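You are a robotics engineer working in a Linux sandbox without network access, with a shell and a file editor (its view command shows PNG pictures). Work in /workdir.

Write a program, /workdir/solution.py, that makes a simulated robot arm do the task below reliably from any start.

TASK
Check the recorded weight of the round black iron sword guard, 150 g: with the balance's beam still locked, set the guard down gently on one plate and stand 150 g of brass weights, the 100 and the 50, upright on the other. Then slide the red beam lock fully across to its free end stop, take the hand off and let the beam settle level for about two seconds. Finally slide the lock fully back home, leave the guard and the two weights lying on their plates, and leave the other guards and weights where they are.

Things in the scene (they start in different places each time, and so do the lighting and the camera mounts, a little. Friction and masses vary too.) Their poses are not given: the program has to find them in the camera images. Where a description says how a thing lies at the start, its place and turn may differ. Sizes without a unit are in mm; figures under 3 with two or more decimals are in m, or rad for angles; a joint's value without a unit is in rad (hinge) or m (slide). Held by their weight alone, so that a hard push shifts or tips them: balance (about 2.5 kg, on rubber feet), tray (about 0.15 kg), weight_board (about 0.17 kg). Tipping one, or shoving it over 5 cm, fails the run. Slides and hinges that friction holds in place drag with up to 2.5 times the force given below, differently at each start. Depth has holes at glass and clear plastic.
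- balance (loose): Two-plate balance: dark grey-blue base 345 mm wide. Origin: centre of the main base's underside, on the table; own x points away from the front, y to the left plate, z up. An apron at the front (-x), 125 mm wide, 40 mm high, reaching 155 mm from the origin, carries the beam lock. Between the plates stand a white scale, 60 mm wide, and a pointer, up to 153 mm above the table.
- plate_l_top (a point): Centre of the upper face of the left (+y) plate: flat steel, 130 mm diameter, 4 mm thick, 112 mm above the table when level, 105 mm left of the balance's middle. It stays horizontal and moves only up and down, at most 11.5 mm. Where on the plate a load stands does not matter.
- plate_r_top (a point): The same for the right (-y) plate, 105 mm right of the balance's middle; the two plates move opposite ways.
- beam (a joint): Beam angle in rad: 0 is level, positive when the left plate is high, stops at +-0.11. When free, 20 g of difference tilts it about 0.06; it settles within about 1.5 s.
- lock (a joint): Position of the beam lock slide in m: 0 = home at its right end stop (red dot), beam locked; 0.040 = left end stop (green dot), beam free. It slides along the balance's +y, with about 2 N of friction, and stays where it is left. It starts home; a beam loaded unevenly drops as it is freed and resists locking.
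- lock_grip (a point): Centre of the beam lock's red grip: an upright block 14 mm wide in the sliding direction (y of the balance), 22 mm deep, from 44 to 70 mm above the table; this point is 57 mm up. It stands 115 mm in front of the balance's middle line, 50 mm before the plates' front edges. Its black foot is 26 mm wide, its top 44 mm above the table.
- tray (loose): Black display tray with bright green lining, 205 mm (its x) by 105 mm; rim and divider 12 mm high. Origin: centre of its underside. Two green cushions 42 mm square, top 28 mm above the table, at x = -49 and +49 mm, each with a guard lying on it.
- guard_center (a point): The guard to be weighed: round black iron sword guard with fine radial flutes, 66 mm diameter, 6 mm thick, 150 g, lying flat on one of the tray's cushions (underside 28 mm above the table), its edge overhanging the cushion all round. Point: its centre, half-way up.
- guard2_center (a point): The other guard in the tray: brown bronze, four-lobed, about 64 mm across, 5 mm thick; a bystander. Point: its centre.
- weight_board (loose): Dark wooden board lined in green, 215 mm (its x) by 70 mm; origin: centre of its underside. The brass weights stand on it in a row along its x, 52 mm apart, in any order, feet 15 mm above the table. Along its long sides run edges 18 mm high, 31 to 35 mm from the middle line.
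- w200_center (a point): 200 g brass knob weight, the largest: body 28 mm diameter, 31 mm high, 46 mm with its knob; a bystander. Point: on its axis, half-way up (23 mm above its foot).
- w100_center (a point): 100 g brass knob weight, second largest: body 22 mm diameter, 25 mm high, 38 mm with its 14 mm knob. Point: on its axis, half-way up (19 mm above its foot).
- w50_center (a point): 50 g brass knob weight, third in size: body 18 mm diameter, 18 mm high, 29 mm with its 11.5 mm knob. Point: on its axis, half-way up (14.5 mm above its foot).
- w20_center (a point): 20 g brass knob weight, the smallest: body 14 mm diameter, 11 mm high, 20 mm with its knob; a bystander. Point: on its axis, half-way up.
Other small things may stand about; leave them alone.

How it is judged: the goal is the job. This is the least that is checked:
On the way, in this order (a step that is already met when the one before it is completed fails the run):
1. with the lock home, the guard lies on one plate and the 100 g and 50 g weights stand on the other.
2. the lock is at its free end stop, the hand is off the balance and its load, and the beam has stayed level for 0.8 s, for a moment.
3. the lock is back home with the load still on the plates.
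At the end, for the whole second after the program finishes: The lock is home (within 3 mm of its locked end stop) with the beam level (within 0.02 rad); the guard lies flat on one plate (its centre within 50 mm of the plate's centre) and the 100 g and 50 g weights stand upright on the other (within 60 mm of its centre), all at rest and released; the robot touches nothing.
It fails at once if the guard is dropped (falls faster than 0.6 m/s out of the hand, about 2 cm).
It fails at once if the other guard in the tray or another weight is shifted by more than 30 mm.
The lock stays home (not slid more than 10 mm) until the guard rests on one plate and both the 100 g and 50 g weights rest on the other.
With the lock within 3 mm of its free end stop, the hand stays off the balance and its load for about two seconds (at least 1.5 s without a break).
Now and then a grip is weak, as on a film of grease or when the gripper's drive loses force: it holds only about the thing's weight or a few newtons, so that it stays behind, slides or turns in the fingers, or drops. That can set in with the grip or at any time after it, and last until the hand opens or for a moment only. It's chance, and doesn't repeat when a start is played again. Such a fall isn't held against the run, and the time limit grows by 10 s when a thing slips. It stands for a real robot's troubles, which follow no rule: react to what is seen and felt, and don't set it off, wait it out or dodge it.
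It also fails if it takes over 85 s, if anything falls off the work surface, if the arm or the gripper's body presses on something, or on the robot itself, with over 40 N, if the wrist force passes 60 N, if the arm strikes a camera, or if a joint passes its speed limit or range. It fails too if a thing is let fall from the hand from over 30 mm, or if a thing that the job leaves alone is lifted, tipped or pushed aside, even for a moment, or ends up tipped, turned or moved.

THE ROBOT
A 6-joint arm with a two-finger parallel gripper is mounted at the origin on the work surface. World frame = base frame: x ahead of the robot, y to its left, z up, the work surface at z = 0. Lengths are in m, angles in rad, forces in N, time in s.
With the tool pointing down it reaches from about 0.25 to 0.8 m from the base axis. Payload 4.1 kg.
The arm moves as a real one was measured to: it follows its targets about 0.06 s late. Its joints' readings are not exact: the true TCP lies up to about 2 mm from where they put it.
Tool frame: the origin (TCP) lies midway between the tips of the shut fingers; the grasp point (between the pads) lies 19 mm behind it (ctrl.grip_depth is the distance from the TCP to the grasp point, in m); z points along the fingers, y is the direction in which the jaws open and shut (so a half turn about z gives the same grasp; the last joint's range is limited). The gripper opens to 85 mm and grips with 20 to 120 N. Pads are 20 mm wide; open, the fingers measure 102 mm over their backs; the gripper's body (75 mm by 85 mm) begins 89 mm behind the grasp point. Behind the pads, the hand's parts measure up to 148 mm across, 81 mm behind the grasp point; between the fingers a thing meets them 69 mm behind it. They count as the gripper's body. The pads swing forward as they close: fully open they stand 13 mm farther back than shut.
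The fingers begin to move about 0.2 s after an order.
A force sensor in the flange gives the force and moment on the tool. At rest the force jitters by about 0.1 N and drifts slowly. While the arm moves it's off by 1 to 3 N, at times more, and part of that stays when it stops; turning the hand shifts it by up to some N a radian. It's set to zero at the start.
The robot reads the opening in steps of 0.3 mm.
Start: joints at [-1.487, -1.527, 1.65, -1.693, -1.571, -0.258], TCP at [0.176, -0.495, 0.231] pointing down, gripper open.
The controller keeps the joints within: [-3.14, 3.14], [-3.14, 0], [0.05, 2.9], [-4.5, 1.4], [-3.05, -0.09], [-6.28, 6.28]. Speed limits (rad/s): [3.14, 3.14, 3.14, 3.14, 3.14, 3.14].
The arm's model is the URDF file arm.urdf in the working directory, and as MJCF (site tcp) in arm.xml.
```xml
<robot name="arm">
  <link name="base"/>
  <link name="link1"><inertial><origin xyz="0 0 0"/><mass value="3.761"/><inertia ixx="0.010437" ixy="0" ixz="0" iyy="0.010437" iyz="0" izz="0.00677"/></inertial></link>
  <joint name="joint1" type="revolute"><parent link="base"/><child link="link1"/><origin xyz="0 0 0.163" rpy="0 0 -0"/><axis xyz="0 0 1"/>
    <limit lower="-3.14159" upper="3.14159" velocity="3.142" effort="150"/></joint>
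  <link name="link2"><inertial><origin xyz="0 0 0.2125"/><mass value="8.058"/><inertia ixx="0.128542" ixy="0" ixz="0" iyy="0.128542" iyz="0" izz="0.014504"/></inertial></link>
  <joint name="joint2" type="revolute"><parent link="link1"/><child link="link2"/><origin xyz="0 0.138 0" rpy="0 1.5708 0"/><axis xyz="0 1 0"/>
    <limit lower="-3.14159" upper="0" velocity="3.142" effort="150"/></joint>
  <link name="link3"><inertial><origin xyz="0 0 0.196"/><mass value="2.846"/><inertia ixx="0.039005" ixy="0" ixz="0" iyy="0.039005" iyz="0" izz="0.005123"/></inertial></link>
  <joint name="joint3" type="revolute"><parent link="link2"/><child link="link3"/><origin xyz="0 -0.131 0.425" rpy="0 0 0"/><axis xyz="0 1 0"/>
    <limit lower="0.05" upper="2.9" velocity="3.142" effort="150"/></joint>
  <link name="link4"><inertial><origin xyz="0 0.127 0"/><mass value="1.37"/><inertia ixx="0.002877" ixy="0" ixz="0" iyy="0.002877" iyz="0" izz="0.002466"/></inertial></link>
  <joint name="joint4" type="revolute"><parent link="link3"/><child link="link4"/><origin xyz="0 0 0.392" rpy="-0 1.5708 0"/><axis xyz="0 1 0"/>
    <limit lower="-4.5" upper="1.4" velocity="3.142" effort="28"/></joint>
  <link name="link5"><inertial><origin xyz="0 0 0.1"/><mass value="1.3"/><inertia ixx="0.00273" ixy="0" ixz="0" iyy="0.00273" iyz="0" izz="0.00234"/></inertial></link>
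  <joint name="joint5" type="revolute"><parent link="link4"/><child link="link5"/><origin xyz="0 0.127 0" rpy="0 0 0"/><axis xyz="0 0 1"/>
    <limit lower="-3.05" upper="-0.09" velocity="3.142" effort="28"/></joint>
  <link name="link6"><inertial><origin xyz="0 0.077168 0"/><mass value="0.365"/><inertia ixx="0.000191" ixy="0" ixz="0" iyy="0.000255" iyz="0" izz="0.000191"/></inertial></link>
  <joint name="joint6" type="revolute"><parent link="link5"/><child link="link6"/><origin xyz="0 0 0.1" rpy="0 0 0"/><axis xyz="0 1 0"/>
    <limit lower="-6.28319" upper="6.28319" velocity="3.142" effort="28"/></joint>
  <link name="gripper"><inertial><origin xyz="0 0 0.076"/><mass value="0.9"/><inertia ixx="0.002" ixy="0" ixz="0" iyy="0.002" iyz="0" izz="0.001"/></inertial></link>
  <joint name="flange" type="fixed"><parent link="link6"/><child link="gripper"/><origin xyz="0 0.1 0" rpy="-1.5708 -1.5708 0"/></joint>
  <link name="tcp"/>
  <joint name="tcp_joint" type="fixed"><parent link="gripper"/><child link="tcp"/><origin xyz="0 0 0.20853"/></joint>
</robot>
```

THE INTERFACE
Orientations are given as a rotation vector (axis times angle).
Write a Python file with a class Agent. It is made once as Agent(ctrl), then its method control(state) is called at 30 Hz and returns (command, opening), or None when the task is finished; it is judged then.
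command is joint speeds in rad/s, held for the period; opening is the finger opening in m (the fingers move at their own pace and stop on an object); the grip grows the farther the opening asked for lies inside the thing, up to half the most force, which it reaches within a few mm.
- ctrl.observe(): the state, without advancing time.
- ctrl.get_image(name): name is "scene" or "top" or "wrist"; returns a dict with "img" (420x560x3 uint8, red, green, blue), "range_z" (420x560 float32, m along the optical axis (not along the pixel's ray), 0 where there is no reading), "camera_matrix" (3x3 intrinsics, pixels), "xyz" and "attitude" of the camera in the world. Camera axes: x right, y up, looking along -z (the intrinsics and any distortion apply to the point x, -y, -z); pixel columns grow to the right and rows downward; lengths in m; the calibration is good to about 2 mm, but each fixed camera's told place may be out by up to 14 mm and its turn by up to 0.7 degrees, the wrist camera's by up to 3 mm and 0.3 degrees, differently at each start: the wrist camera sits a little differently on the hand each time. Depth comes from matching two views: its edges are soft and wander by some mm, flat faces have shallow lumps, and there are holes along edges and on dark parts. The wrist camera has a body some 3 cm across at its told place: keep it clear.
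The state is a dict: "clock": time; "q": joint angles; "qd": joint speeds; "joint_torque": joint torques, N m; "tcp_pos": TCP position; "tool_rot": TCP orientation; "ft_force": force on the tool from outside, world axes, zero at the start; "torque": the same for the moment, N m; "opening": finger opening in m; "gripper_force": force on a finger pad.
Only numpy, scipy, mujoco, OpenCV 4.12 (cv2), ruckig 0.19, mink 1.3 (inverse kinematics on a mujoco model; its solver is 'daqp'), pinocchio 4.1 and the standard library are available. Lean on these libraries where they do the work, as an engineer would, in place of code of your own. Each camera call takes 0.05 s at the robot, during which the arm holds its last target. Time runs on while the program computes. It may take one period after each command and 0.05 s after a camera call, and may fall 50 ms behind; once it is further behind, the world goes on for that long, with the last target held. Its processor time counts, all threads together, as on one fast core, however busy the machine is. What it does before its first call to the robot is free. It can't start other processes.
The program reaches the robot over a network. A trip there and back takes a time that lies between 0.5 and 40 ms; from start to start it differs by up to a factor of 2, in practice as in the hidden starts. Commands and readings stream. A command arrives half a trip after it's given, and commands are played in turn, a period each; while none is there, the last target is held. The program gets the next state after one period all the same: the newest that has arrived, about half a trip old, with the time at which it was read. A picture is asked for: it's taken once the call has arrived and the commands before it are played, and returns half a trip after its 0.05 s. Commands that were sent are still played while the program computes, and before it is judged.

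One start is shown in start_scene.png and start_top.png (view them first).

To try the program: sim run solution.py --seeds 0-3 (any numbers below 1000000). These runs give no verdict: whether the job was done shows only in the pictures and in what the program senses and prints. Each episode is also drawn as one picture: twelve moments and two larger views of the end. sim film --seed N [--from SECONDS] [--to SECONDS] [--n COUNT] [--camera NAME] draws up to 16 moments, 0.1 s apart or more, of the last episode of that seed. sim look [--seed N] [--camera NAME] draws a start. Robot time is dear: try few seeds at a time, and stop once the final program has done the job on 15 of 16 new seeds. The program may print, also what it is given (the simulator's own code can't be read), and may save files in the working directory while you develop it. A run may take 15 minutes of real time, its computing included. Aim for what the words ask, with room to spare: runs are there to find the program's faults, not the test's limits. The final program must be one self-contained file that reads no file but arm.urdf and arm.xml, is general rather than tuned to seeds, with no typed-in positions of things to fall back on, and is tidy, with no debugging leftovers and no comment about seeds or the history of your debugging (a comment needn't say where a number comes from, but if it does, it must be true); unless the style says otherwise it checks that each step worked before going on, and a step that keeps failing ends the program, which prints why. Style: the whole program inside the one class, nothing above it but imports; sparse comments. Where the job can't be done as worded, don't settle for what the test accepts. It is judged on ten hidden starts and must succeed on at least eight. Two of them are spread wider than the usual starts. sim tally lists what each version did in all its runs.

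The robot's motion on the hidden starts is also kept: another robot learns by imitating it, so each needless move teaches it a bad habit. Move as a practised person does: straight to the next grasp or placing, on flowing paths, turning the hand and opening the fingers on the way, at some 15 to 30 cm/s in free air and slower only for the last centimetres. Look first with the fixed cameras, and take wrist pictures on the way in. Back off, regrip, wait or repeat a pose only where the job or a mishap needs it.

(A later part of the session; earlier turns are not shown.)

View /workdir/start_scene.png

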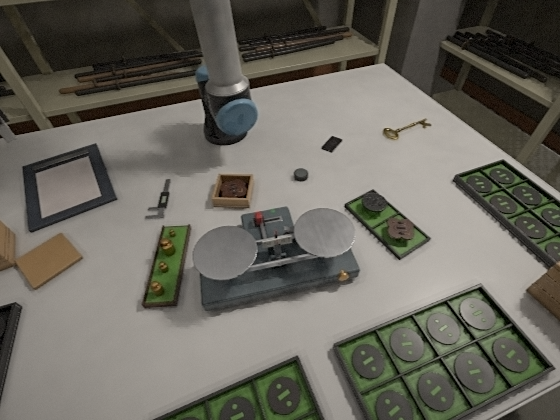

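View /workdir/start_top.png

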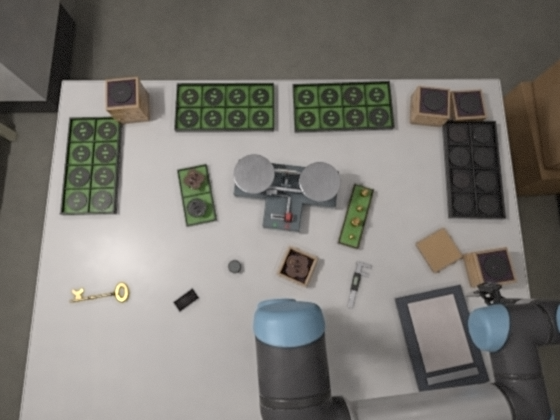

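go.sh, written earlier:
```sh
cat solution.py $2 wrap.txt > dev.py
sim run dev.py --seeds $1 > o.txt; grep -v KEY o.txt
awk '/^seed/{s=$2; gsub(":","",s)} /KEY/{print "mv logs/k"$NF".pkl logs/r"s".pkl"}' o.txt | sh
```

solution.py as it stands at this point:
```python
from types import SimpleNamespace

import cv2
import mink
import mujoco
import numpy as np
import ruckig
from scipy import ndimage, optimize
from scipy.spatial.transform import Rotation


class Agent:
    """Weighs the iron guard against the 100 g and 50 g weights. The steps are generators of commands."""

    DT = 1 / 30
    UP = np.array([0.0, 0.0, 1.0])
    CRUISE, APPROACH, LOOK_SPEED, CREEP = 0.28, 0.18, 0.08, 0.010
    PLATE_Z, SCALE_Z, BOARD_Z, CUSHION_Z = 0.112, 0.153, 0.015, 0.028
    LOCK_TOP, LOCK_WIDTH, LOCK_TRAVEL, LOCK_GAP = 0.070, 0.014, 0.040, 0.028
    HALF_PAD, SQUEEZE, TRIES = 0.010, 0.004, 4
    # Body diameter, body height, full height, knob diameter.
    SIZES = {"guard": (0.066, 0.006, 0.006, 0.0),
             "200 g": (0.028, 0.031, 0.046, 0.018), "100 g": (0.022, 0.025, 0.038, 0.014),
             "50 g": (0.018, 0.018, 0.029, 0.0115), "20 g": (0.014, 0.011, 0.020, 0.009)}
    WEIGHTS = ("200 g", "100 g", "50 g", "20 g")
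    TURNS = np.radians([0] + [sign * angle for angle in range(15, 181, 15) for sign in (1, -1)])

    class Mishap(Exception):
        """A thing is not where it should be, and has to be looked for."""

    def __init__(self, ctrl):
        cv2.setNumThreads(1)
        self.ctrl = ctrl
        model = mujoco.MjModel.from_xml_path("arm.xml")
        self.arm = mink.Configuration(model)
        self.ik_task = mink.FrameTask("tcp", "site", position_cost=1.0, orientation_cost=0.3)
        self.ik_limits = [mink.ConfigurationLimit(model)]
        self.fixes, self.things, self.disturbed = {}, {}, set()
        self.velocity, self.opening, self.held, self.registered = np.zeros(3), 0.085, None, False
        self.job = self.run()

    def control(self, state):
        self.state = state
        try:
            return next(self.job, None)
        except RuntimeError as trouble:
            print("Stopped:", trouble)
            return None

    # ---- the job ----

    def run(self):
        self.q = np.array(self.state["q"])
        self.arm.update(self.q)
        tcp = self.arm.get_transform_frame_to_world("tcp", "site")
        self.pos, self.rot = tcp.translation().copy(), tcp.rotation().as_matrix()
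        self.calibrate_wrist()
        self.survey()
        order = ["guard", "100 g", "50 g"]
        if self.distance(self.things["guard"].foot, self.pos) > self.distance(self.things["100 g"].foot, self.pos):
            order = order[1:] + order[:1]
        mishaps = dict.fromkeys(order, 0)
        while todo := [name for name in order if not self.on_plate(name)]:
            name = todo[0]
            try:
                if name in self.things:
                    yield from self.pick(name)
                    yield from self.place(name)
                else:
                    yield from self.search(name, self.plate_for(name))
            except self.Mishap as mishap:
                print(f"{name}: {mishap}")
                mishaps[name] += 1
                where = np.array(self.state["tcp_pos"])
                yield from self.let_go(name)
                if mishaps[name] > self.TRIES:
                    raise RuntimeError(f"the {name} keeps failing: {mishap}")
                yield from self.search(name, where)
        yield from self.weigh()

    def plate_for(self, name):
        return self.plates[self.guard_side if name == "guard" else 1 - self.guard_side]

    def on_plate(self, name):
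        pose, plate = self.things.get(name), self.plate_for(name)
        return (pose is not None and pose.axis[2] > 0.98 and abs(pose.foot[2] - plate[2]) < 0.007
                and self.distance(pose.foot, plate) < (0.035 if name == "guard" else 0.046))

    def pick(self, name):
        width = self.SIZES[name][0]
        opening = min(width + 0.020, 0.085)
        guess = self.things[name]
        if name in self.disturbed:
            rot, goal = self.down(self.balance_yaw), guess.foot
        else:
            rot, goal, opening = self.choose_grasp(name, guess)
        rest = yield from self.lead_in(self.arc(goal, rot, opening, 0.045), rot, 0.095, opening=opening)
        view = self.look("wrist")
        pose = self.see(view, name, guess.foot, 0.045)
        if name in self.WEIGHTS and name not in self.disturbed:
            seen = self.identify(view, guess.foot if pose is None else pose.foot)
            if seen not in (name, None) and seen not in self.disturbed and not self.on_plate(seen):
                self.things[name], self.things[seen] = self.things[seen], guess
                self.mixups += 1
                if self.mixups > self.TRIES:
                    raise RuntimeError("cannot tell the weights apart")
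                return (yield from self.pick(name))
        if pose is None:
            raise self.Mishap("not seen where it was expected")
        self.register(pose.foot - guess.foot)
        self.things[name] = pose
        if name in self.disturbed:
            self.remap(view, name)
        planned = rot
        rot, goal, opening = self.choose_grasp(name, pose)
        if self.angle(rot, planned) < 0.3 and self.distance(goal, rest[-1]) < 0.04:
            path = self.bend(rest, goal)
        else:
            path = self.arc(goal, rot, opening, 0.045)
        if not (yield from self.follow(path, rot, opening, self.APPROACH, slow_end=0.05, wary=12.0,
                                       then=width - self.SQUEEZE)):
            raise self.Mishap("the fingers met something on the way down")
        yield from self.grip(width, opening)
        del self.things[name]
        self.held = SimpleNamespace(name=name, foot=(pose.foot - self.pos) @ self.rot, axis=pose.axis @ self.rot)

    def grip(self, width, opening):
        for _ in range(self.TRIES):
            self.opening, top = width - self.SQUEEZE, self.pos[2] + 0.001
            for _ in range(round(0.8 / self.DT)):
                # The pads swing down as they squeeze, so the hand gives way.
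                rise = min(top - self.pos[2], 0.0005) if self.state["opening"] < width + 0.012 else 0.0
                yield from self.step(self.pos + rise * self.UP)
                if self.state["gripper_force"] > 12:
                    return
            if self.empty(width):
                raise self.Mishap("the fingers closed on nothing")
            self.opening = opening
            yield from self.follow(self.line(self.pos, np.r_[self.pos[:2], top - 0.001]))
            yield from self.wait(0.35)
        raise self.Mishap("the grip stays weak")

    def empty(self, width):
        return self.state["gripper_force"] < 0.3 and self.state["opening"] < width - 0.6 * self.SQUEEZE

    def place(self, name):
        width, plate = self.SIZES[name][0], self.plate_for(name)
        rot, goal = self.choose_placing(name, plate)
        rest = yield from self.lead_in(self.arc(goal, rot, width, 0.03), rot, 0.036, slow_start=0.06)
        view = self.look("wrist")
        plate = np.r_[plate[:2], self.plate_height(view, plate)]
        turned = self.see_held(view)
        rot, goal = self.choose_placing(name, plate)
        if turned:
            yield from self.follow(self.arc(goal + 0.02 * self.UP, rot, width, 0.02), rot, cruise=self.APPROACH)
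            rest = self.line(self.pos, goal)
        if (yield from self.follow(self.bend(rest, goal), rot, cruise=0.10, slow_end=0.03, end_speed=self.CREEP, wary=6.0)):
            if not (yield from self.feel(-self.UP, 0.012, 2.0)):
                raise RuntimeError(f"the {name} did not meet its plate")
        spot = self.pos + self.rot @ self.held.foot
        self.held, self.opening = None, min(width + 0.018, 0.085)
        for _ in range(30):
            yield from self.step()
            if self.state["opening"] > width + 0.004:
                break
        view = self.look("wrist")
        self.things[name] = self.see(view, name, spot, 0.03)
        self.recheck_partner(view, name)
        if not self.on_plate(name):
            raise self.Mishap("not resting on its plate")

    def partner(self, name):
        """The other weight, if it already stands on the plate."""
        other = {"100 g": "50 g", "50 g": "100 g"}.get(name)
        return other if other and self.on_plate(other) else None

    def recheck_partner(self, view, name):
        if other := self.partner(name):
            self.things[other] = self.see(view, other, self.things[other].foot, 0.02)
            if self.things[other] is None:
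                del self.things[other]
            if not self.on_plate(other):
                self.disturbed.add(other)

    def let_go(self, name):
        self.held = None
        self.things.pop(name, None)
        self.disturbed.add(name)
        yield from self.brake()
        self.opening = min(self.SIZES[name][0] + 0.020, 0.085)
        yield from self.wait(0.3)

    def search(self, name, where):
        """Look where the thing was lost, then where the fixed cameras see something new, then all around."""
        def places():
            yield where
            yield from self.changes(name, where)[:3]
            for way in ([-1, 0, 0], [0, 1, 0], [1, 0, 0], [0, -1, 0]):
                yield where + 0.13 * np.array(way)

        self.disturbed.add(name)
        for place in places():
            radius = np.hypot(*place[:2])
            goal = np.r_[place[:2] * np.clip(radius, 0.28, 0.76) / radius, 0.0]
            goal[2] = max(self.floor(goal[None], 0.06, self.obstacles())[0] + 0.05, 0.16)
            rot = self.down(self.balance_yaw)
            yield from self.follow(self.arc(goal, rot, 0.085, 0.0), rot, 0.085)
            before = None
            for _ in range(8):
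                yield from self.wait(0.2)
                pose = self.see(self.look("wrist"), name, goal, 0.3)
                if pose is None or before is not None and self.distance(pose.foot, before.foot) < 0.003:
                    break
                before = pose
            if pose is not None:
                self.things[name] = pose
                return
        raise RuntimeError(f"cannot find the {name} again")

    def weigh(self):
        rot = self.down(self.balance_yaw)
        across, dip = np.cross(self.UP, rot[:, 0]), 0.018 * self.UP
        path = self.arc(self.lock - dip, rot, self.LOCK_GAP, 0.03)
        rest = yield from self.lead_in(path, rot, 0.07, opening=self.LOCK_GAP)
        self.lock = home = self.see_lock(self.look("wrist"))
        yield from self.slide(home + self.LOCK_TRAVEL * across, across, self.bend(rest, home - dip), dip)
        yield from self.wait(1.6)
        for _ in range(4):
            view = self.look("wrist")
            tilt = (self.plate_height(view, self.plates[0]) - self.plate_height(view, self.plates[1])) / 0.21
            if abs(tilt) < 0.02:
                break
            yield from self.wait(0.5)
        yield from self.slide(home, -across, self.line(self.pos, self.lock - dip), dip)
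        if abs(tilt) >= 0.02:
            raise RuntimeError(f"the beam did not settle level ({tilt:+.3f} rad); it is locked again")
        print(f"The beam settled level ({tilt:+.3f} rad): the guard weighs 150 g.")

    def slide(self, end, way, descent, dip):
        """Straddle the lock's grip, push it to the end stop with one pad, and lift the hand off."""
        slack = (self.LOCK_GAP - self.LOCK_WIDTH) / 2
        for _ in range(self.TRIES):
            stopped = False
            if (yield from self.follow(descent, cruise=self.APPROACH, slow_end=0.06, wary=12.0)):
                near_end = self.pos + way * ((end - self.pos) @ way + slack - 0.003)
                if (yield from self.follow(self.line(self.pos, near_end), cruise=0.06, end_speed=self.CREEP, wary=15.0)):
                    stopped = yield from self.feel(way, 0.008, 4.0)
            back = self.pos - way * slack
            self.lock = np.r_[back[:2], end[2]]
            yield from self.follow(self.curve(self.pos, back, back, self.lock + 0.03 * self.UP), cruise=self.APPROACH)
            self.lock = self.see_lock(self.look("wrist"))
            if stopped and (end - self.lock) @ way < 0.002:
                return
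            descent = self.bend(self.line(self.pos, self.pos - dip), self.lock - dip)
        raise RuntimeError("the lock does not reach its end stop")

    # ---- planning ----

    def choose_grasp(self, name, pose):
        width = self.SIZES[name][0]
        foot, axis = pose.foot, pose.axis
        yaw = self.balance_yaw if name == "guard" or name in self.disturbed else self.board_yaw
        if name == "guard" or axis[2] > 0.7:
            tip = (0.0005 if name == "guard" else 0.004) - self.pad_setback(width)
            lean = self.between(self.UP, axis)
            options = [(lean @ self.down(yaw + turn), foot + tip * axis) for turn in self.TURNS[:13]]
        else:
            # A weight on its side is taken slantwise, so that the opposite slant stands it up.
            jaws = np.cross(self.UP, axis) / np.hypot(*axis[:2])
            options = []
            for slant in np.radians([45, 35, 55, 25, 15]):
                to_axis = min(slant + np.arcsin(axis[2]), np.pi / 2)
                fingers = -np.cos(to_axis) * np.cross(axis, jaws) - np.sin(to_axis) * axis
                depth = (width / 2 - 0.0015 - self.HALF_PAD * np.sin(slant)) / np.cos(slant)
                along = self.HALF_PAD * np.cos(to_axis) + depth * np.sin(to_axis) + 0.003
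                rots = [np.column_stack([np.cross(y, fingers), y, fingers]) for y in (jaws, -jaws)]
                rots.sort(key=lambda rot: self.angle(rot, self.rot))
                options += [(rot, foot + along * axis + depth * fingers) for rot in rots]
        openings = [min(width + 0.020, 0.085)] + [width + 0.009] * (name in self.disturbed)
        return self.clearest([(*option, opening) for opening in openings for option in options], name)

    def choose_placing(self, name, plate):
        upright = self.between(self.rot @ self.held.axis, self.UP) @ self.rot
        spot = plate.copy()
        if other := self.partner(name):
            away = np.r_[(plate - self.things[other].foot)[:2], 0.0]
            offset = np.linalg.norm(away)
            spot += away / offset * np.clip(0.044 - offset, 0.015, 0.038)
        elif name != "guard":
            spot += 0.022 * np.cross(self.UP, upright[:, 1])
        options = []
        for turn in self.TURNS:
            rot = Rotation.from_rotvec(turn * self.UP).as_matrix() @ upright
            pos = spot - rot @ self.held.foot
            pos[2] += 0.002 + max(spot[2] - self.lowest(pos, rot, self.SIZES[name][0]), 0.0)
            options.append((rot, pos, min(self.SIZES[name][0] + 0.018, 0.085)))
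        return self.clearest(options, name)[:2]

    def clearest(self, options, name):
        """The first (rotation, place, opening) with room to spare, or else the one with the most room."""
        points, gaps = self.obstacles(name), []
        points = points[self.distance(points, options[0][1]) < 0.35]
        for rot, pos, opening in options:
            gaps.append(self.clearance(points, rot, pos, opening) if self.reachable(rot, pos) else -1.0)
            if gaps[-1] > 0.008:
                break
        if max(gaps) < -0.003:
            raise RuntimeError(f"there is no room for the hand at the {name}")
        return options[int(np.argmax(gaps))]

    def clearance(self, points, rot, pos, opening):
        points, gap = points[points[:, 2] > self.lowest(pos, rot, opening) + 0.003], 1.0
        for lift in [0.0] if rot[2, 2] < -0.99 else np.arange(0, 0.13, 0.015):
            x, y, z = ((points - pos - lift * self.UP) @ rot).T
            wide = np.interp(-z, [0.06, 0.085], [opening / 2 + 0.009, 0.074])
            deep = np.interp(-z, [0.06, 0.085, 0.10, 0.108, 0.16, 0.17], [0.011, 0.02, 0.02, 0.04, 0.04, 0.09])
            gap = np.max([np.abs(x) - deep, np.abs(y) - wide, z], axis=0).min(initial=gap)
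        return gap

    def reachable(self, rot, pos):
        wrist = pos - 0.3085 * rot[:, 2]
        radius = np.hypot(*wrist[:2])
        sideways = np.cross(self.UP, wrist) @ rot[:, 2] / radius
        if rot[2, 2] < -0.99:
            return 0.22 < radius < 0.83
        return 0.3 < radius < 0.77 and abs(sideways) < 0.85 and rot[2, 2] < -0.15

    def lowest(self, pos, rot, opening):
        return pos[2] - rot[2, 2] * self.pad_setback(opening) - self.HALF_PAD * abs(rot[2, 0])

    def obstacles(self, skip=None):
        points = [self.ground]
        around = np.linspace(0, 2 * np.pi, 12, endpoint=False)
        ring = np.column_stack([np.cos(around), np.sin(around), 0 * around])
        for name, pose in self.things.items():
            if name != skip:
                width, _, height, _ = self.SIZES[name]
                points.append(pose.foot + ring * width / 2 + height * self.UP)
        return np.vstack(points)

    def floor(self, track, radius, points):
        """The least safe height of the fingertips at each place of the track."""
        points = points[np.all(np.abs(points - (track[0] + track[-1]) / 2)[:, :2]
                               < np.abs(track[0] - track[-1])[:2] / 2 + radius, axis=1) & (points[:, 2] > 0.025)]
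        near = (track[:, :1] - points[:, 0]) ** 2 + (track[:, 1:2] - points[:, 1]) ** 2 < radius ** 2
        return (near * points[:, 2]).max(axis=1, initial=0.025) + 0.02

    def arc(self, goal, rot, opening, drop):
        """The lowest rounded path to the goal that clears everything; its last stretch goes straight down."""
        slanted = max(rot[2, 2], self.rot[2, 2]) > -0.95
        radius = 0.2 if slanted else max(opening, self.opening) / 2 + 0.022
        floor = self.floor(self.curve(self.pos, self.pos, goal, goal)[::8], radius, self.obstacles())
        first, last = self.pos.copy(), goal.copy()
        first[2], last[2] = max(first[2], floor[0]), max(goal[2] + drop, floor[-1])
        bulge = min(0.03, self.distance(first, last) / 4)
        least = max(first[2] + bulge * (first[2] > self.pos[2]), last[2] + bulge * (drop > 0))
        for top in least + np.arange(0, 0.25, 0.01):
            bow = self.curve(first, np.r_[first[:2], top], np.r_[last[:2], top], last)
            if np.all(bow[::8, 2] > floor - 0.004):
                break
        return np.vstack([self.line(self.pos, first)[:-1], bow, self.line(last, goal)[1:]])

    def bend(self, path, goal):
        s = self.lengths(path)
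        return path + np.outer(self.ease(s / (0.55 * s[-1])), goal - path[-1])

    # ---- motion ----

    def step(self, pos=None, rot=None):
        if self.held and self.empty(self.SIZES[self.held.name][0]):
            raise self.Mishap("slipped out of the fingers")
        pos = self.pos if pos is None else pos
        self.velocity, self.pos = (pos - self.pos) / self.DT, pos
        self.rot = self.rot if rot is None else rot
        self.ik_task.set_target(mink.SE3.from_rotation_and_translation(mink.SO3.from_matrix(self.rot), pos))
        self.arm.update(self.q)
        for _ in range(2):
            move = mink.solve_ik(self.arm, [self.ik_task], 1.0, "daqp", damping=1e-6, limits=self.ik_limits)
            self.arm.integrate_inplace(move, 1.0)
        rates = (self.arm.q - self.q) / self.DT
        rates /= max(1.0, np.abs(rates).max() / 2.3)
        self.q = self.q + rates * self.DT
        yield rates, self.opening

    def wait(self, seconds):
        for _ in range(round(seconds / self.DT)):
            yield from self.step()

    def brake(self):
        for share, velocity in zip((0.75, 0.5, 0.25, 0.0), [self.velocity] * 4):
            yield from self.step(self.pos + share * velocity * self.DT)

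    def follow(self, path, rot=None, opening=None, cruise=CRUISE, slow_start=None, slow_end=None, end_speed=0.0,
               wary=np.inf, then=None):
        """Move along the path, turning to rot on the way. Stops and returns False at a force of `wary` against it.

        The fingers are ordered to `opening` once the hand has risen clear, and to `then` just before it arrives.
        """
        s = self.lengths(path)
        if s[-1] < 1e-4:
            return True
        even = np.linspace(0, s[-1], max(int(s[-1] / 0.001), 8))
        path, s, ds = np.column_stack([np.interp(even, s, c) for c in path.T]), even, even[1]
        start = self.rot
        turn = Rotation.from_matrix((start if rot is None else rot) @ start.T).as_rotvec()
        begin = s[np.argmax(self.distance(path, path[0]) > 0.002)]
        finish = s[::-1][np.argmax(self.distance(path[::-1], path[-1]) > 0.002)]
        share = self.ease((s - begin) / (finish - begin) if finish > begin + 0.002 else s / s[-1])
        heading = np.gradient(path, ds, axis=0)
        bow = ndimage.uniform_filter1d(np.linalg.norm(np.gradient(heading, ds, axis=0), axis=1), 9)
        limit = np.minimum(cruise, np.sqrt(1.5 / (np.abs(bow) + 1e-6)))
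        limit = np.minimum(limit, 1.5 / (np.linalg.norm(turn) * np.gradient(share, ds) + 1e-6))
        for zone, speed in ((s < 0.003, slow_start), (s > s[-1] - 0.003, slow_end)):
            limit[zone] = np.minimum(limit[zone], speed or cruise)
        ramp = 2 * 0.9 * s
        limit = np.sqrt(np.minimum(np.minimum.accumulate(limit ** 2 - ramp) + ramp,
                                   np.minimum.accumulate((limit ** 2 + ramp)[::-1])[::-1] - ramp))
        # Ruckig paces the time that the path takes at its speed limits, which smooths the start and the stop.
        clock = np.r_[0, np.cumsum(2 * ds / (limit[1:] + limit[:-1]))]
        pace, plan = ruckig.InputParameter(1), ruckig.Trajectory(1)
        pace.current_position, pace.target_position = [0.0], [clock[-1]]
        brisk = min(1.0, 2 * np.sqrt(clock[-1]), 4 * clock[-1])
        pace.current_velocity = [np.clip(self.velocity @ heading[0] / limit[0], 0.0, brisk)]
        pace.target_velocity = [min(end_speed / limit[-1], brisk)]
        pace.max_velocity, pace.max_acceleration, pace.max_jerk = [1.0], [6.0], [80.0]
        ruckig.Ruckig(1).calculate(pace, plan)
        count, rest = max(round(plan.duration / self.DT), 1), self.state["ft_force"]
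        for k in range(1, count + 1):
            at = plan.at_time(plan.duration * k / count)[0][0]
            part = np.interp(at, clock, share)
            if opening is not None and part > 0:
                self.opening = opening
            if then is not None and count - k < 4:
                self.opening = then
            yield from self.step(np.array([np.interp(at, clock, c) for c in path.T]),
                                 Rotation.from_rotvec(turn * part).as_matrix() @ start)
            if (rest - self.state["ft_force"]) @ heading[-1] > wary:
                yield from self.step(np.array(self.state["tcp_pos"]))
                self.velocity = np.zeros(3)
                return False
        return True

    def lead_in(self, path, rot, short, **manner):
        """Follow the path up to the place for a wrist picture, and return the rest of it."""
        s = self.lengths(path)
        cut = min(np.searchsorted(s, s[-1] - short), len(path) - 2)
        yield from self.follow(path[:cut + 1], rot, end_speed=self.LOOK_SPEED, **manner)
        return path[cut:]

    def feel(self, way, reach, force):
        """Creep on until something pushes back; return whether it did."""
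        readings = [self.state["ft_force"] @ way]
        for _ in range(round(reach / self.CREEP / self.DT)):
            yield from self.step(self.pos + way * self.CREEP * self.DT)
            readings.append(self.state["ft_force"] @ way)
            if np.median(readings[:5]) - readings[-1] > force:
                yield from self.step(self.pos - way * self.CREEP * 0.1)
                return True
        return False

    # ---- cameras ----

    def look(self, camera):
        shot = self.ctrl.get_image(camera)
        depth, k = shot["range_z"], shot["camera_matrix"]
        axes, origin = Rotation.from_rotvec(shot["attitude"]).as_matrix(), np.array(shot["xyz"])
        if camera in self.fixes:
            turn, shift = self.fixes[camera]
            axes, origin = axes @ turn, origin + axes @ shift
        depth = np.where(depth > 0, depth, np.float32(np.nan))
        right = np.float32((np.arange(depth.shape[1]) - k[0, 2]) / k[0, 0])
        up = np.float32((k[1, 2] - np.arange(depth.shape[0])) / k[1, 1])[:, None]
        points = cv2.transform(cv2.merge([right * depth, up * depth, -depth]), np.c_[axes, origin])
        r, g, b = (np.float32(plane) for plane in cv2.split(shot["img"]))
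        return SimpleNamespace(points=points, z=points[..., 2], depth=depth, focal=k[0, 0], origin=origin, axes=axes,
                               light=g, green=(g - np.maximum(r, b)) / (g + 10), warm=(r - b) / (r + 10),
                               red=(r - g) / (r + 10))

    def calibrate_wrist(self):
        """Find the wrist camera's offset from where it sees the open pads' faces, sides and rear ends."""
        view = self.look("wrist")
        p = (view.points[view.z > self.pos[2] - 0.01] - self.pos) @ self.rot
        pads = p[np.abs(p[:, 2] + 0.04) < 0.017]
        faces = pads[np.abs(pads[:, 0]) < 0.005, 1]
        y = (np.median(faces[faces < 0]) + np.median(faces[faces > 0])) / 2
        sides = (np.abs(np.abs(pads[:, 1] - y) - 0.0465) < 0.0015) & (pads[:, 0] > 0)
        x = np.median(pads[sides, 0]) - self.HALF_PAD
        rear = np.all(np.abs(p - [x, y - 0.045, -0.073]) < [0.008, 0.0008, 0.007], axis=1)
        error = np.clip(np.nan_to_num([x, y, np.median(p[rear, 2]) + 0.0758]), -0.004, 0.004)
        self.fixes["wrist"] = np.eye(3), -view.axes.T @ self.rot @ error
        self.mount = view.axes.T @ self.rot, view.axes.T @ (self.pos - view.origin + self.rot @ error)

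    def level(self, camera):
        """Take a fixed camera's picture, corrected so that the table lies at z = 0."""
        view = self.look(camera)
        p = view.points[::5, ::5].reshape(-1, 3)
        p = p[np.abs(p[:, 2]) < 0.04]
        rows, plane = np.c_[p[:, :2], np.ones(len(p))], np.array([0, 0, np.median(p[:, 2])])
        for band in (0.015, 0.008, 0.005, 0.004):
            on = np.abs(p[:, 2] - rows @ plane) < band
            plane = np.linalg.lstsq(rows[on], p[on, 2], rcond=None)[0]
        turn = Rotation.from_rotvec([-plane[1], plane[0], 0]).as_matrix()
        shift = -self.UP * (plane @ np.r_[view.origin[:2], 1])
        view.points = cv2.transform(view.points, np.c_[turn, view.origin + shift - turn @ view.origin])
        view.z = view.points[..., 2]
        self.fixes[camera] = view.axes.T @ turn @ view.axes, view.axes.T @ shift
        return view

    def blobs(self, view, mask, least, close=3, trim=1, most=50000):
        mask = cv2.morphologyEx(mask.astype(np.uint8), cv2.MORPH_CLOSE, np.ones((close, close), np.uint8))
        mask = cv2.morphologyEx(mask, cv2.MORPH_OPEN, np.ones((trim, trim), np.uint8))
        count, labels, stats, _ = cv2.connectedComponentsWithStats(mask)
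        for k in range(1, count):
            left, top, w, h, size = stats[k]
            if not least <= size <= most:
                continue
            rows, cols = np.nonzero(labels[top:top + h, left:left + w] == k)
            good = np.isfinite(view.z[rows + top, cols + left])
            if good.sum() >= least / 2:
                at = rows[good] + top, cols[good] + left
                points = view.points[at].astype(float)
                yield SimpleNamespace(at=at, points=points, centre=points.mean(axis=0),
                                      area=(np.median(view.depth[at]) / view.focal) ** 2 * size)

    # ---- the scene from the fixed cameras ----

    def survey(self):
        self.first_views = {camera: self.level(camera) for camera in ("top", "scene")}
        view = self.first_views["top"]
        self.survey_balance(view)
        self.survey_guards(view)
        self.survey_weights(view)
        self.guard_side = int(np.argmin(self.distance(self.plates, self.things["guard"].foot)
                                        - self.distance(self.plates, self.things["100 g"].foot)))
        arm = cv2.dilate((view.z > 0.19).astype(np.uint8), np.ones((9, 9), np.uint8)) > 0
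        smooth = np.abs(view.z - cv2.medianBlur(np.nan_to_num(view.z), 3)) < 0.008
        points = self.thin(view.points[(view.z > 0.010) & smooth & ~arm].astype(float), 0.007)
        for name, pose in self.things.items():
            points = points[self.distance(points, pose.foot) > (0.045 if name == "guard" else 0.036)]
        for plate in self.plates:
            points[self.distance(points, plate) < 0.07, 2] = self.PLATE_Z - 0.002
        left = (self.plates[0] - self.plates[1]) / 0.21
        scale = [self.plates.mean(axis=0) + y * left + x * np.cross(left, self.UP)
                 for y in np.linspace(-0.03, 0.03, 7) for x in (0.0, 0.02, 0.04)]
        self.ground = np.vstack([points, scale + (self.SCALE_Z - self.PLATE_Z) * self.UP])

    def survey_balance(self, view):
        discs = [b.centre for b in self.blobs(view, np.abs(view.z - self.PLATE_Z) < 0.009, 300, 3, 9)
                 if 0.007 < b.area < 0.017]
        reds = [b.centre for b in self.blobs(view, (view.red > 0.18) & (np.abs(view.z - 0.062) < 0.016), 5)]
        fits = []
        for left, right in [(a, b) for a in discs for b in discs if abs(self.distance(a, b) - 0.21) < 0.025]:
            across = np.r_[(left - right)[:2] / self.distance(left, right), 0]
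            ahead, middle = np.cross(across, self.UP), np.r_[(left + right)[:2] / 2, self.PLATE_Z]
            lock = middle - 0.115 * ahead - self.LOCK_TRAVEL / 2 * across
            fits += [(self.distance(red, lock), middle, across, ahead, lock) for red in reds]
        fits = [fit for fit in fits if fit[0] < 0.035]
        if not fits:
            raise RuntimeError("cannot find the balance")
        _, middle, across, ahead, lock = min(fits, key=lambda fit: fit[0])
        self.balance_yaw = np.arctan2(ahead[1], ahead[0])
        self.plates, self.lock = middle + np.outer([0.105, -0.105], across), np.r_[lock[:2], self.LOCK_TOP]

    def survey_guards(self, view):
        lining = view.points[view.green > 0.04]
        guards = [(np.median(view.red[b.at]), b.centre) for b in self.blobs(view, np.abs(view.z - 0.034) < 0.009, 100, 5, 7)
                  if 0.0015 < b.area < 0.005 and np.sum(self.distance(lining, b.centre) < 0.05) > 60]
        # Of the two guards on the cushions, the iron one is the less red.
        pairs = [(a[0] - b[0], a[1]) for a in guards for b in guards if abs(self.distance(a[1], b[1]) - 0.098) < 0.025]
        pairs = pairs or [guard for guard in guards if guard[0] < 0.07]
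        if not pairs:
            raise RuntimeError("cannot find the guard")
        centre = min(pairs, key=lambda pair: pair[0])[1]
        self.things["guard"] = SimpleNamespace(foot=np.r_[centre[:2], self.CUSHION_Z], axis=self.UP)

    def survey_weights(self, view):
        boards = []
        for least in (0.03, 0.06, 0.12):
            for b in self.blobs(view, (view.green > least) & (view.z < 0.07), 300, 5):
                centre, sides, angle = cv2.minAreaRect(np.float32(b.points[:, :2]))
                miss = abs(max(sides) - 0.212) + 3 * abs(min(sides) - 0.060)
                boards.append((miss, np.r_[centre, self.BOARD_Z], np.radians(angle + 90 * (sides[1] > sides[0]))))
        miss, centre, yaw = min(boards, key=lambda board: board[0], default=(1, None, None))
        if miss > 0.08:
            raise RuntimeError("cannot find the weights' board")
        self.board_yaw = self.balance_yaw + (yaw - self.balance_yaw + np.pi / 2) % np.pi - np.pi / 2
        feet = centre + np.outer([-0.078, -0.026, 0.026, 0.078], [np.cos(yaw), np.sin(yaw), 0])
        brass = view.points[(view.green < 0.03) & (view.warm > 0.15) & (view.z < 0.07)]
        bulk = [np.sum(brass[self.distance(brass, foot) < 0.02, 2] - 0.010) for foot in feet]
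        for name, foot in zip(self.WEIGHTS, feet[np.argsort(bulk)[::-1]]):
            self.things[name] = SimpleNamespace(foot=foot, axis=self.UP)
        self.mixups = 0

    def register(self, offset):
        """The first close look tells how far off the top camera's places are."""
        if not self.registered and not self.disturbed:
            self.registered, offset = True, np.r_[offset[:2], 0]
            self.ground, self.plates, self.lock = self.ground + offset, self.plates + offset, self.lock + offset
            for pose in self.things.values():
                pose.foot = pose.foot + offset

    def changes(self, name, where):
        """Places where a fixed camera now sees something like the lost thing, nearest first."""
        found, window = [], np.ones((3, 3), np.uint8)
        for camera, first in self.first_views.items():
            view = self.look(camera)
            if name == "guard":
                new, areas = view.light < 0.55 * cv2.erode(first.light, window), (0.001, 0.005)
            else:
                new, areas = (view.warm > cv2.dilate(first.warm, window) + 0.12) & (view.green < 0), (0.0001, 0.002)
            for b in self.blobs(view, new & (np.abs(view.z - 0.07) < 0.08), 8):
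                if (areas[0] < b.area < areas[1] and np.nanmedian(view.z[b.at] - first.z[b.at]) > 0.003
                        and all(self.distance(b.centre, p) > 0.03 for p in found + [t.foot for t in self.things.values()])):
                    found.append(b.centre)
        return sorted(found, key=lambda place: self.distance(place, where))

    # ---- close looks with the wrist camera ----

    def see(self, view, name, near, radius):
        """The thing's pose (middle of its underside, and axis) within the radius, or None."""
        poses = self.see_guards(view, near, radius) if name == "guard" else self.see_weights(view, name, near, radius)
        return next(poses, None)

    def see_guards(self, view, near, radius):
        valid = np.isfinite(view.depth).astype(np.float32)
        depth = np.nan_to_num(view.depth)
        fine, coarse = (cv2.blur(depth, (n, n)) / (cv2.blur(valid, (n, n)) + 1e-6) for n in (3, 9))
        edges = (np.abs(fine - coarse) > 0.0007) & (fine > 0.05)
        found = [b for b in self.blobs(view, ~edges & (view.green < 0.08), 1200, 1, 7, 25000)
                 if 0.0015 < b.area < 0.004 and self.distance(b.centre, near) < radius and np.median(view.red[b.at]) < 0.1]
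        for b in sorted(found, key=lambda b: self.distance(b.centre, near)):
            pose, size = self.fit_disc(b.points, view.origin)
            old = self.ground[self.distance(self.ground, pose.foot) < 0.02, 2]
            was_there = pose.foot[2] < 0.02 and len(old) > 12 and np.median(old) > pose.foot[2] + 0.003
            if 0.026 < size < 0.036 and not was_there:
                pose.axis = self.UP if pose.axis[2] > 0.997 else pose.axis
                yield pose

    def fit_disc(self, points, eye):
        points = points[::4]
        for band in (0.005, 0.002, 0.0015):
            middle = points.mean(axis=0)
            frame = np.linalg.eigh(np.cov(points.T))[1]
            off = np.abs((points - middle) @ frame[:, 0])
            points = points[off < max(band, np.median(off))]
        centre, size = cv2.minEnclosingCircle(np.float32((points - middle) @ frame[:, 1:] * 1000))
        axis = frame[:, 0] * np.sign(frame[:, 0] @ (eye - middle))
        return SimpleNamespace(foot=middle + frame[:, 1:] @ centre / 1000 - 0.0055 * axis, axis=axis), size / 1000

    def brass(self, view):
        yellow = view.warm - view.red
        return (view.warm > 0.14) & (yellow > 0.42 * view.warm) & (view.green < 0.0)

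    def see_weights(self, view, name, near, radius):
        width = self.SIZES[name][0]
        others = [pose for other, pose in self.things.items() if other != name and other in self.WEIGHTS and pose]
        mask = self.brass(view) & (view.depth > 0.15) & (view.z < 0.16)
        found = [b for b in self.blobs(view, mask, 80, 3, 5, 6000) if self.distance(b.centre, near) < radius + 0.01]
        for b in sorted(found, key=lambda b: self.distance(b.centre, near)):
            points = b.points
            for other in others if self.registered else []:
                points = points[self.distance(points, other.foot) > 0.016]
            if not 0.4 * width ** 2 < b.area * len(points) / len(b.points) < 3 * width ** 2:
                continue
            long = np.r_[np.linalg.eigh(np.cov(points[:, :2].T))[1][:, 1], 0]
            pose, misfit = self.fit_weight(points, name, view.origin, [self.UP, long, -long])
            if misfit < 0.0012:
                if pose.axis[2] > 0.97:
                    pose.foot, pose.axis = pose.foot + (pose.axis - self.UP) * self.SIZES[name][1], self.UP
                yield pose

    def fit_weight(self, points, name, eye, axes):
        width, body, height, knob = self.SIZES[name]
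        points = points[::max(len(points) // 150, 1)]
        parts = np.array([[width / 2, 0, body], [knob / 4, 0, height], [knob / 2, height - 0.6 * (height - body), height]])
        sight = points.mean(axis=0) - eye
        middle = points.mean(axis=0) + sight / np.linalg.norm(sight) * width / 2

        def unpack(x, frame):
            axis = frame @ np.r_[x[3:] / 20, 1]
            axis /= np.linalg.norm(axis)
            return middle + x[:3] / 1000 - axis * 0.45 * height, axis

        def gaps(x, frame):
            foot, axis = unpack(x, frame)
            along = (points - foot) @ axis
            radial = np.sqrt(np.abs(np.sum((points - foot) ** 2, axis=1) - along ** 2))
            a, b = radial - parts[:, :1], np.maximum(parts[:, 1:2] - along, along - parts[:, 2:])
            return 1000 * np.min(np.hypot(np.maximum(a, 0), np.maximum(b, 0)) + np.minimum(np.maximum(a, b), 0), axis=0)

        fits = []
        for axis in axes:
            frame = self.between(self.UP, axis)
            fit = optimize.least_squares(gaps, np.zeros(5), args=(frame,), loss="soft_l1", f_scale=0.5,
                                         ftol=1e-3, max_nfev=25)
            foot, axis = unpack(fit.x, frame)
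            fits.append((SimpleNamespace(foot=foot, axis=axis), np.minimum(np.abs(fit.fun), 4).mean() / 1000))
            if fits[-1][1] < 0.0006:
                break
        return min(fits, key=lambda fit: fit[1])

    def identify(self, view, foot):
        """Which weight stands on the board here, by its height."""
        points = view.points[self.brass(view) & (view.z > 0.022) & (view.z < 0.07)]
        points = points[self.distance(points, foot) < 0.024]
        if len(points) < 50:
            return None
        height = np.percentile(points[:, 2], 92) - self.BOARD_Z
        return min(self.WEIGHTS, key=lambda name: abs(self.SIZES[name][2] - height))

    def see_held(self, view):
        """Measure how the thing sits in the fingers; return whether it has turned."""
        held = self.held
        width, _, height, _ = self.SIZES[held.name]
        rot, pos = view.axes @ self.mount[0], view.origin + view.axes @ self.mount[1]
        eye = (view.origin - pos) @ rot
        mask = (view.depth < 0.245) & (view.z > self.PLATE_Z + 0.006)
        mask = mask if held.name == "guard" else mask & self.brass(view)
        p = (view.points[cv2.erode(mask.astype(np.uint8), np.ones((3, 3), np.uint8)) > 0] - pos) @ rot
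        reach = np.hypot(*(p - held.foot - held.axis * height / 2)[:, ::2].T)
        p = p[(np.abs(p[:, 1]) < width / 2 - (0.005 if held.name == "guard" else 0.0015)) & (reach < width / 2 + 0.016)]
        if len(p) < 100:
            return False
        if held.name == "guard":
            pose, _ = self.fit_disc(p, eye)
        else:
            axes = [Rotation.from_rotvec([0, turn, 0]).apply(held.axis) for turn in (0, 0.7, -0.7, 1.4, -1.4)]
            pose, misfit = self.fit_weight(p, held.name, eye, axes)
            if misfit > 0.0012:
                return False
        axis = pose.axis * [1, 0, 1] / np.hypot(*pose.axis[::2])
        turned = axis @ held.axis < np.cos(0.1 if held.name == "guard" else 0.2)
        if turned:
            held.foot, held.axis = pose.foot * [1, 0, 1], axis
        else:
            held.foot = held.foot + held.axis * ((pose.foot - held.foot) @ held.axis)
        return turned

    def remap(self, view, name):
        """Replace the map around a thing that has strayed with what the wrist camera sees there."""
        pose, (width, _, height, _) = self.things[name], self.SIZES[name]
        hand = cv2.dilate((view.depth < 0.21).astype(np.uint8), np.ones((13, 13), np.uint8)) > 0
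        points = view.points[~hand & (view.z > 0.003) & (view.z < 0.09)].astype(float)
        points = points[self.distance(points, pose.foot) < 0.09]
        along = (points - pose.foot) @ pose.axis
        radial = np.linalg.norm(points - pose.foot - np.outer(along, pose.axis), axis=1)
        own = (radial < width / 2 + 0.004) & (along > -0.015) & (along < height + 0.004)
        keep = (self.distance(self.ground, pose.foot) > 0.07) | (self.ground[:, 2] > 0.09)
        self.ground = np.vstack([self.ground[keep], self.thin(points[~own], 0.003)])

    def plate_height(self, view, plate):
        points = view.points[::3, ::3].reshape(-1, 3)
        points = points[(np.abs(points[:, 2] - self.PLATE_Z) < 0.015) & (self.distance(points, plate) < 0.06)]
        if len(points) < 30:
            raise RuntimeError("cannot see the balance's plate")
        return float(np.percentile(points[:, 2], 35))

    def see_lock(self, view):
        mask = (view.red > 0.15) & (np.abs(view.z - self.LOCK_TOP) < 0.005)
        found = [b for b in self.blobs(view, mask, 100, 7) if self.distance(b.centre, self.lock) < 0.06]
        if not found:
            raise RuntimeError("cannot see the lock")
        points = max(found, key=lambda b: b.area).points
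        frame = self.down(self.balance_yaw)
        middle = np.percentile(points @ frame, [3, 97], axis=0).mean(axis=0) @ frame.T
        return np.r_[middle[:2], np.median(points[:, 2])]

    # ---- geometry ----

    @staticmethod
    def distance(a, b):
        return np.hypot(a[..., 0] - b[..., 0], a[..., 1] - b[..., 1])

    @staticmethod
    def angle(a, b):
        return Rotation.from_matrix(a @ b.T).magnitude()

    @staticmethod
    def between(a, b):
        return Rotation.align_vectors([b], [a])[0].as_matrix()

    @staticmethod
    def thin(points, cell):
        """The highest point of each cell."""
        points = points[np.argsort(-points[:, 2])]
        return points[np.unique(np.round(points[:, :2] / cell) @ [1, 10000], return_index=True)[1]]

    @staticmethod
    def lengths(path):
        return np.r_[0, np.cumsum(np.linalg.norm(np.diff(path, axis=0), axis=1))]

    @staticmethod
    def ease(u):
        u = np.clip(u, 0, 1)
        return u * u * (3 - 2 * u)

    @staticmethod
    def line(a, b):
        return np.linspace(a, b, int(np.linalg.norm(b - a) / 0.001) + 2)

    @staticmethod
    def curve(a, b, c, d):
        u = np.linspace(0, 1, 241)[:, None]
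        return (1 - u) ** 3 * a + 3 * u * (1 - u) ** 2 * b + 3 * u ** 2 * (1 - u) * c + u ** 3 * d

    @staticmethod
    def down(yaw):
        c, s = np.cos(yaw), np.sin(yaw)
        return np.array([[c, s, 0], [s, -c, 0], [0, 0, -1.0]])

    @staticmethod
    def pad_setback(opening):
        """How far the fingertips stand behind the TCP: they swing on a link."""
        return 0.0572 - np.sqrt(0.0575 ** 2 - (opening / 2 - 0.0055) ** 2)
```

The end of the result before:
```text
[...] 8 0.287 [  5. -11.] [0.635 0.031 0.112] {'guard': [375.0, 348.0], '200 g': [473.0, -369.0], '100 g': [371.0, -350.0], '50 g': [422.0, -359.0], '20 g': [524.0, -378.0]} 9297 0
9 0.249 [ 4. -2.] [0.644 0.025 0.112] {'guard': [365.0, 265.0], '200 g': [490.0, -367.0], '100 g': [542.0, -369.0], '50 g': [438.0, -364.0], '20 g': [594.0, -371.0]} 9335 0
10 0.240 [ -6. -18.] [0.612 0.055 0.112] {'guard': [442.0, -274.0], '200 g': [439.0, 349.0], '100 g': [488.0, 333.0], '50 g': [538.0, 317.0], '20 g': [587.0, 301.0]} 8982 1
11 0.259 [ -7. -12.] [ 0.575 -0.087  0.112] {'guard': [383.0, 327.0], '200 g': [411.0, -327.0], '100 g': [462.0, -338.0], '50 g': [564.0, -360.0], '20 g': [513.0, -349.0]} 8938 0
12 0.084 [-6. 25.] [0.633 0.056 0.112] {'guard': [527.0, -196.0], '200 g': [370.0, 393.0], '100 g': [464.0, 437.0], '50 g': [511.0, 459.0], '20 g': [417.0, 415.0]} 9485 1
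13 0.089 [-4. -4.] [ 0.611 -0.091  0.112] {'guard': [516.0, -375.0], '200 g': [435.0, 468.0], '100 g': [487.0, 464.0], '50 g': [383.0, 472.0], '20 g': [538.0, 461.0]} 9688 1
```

```bash
cd /workdir; sed -i 's/misfit < 0.0012/misfit < 0.0018/; s/misfit > 0.0012/misfit > 0.0018/; s/fits\[-1\]\[1\] < 0.0006/fits[-1][1] < 0.0009/' solution.py
cat > dbg.txt <<'E'

_A = Agent
class Agent(_A):
    def fit_weight(s, p, name, eye, axes):
        r = _A.fit_weight(s, p, name, eye, axes); print('%.1f fit' % s.state['clock'], name, r[0].foot.round(4), r[0].axis.round(2), round(r[1]*1e3, 2)); return r
    def fit_disc(s, p, eye):
        r = _A.fit_disc(s, p, eye); print('%.1f disc' % s.state['clock'], r[0].foot.round(4), r[0].axis.round(2), round(r[1]*1e3, 1)); return r
    def see_lock(s, v):
        r = _A.see_lock(s, v); print('%.1f lock' % s.state['clock'], (r @ s.down(s.balance_yaw)).round(4)); return r
E
time sh go.sh 1-4 dbg.txt
```

```text
seed 1: ran (32.34 s)
  peaks (forces smoothed over 0.04 s; joint_speed as a share of its limit): {'wrist_N': 11.18, 'joint_speed': 0.22}
  printed:
    2.3 disc [ 0.6414 -0.2539  0.0279] [0.01 0.   1.  ] 30.1
    4.8 disc [ 0.0008 -0.0002 -0.0057] [ 0.01 -0.   -1.  ] 32.7
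    6.1 disc [ 0.5533 -0.0439  0.1099] [0.01 0.   1.  ] 31.6
    8.4 fit 100 g [0.445  0.4131 0.0147] [-0.01 -0.04  1.  ] 0.74
    11.1 fit 100 g [ 0.0016 -0.0003  0.004 ] [-0.01 -0.03 -1.  ] 0.65
    12.3 fit 100 g [0.546  0.1769 0.1133] [-0.01 -0.    1.  ] 0.56
    13.8 fit 50 g [0.4062 0.3828 0.0143] [-0.06 -0.08  0.99] 0.7
    16.4 fit 50 g [ 0.0009 -0.0003  0.0041] [-0.02 -0.02 -1.  ] 0.61
    17.9 fit 50 g [0.5094 0.1532 0.1117] [-0.04  0.06  1.  ] 0.56
    17.9 fit 100 g [0.5455 0.1767 0.1113] [-0.02  0.03  1.  ] 0.64
    19.1 lock [ 0.4297  0.0289 -0.0691]
    22.1 lock [ 0.4301 -0.0144 -0.0692]
    24.2 lock [ 0.4301 -0.0145 -0.0692]
    28.9 lock [ 0.4302  0.033  -0.0691]
    30.9 lock [ 0.4299  0.033  -0.0691]
    The beam settled level (-0.000 rad): the guard weighs 150 g.
seed 2: ran (27.49 s, 0.06 s of it while the program computed)
  peaks (forces smoothed over 0.04 s; joint_speed as a share of its limit): {'wrist_N': 10.35, 'joint_speed': 0.25}
  printed:
    1.9 disc [ 0.5105 -0.3305  0.0279] [0. 0. 1.] 30.0
    4.3 disc [-0.0001  0.0002 -0.0058] [ 0.01 -0.02 -1.  ] 32.7
    5.6 disc [ 0.6151 -0.1182  0.1101] [0.   0.01 1.  ] 31.8
    7.6 fit 100 g [0.5087 0.261  0.0147] [-0.04  0.06  1.  ] 0.64
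    10.2 fit 100 g [0.0003 0.0001 0.004 ] [-0.02 -0.02 -1.  ] 0.63
    11.6 fit 100 g [0.6616 0.088  0.1141] [-0.01 -0.01  1.  ] 0.53
    13.4 fit 50 g [0.354  0.2736 0.0142] [-0.05  0.01  1.  ] 0.7
    16.3 fit 50 g [ 0.0002 -0.0001  0.0042] [ 0.04 -0.05 -1.  ] 0.84
    17.8 fit 50 g [0.618  0.0923 0.1121] [0.01 0.03 1.  ] 0.5
    17.8 fit 100 g [0.6609 0.0888 0.1122] [-0.   -0.01  1.  ] 0.64
    19.0 lock [ 0.5083 -0.0421 -0.0694]
    21.8 lock [ 0.5081 -0.082  -0.0695]
    26.0 lock [ 0.5085 -0.0422 -0.0694]
    The beam settled level (-0.009 rad): the guard weighs 150 g.
seed 3: ran (26.27 s, 0.06 s of it while the program computed)
  peaks (forces smoothed over 0.04 s; joint_speed as a share of its limit): {'wrist_N': 9.66, 'joint_speed': 0.22}
  printed:
    2.3 disc [ 0.6274 -0.2814  0.0287] [ 0.01 -0.    1.  ] 30.1
    4.6 disc [ 0.0001  0.0002 -0.0057] [ 0.01 -0.   -1.  ] 32.8
    5.9 disc [ 0.5582 -0.1014  0.1109] [0.01 0.   1.  ] 31.9
    7.8 fit 100 g [0.6611 0.2653 0.0157] [-0.04  0.01  1.  ] 0.61
    10.2 fit 100 g [ 0.0004 -0.      0.0038] [ 0.01 -0.02 -1.  ] 0.55
    11.6 fit 100 g [0.5748 0.1111 0.1147] [-0.01 -0.01  1.  ] 0.55
    12.8 fit 50 g [0.6069 0.2601 0.0154] [-0.02  0.05  1.  ] 0.67
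    15.3 fit 50 g [ 0.0009 -0.0006  0.0038] [-0.04 -0.01 -1.  ] 0.65
    16.8 fit 50 g [0.5316 0.1062 0.1125] [-0.03  0.04  1.  ] 0.59
    16.8 fit 100 g [0.5747 0.1109 0.1122] [-0.01  0.02  1.  ] 0.59
    17.9 lock [ 0.4418  0.0286 -0.0699]
    20.6 lock [ 0.442  -0.0118 -0.0699]
    24.8 lock [ 0.4415  0.0283 -0.0699]
    The beam settled level (-0.011 rad): the guard weighs 150 g.
seed 4: ran (26.79 s)
  peaks (forces smoothed over 0.04 s; joint_speed as a share of its limit): {'wrist_N': 7.62, 'joint_speed': 0.48}
  printed:
    1.6 disc [ 0.4631 -0.3357  0.0267] [0.01 0.   1.  ] 29.9
    4.2 disc [ 0.0005 -0.0002 -0.0055] [ 0.01 -0.   -1.  ] 32.8
    5.6 disc [ 0.6201 -0.1483  0.1095] [0.01 0.   1.  ] 31.9
    7.6 fit 100 g [0.5083 0.2556 0.0137] [-0.02  0.02  1.  ] 0.7
    10.3 fit 100 g [ 0.0008 -0.0003  0.0038] [-0.01 -0.02 -1.  ] 0.77
    11.8 fit 100 g [0.6672 0.0539 0.113 ] [-0.01 -0.    1.  ] 0.61
    13.0 fit 50 g [0.6576 0.2089 0.0143] [0.03 0.06 1.  ] 0.67
    15.8 fit 50 g [-0.0003  0.0006  0.004 ] [ 0.03 -0.08 -1.  ] 0.8
    17.2 fit 50 g [0.6255 0.0669 0.1112] [-0.04 -0.01  1.  ] 0.54
    17.2 fit 100 g [0.6673 0.055  0.1111] [-0.01 -0.02  1.  ] 0.63
    18.4 lock [ 0.5163 -0.0181 -0.0686]
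    21.1 lock [ 0.5163 -0.0583 -0.0686]
    25.3 lock [ 0.5164 -0.0183 -0.0686]
    The beam settled level (-0.013 rad): the guard weighs 150 g.
seed 1 drawn, picture: /workdir/pics/film_19_1.png
seed 2 drawn, picture: /workdir/pics/film_19_2.png
seed 3 drawn, picture: /workdir/pics/film_19_3.png
seed 4 drawn, picture: /workdir/pics/film_19_4.png
4 run

real	1m22.555s
user	0m0.062s
sys	0m0.013s
```

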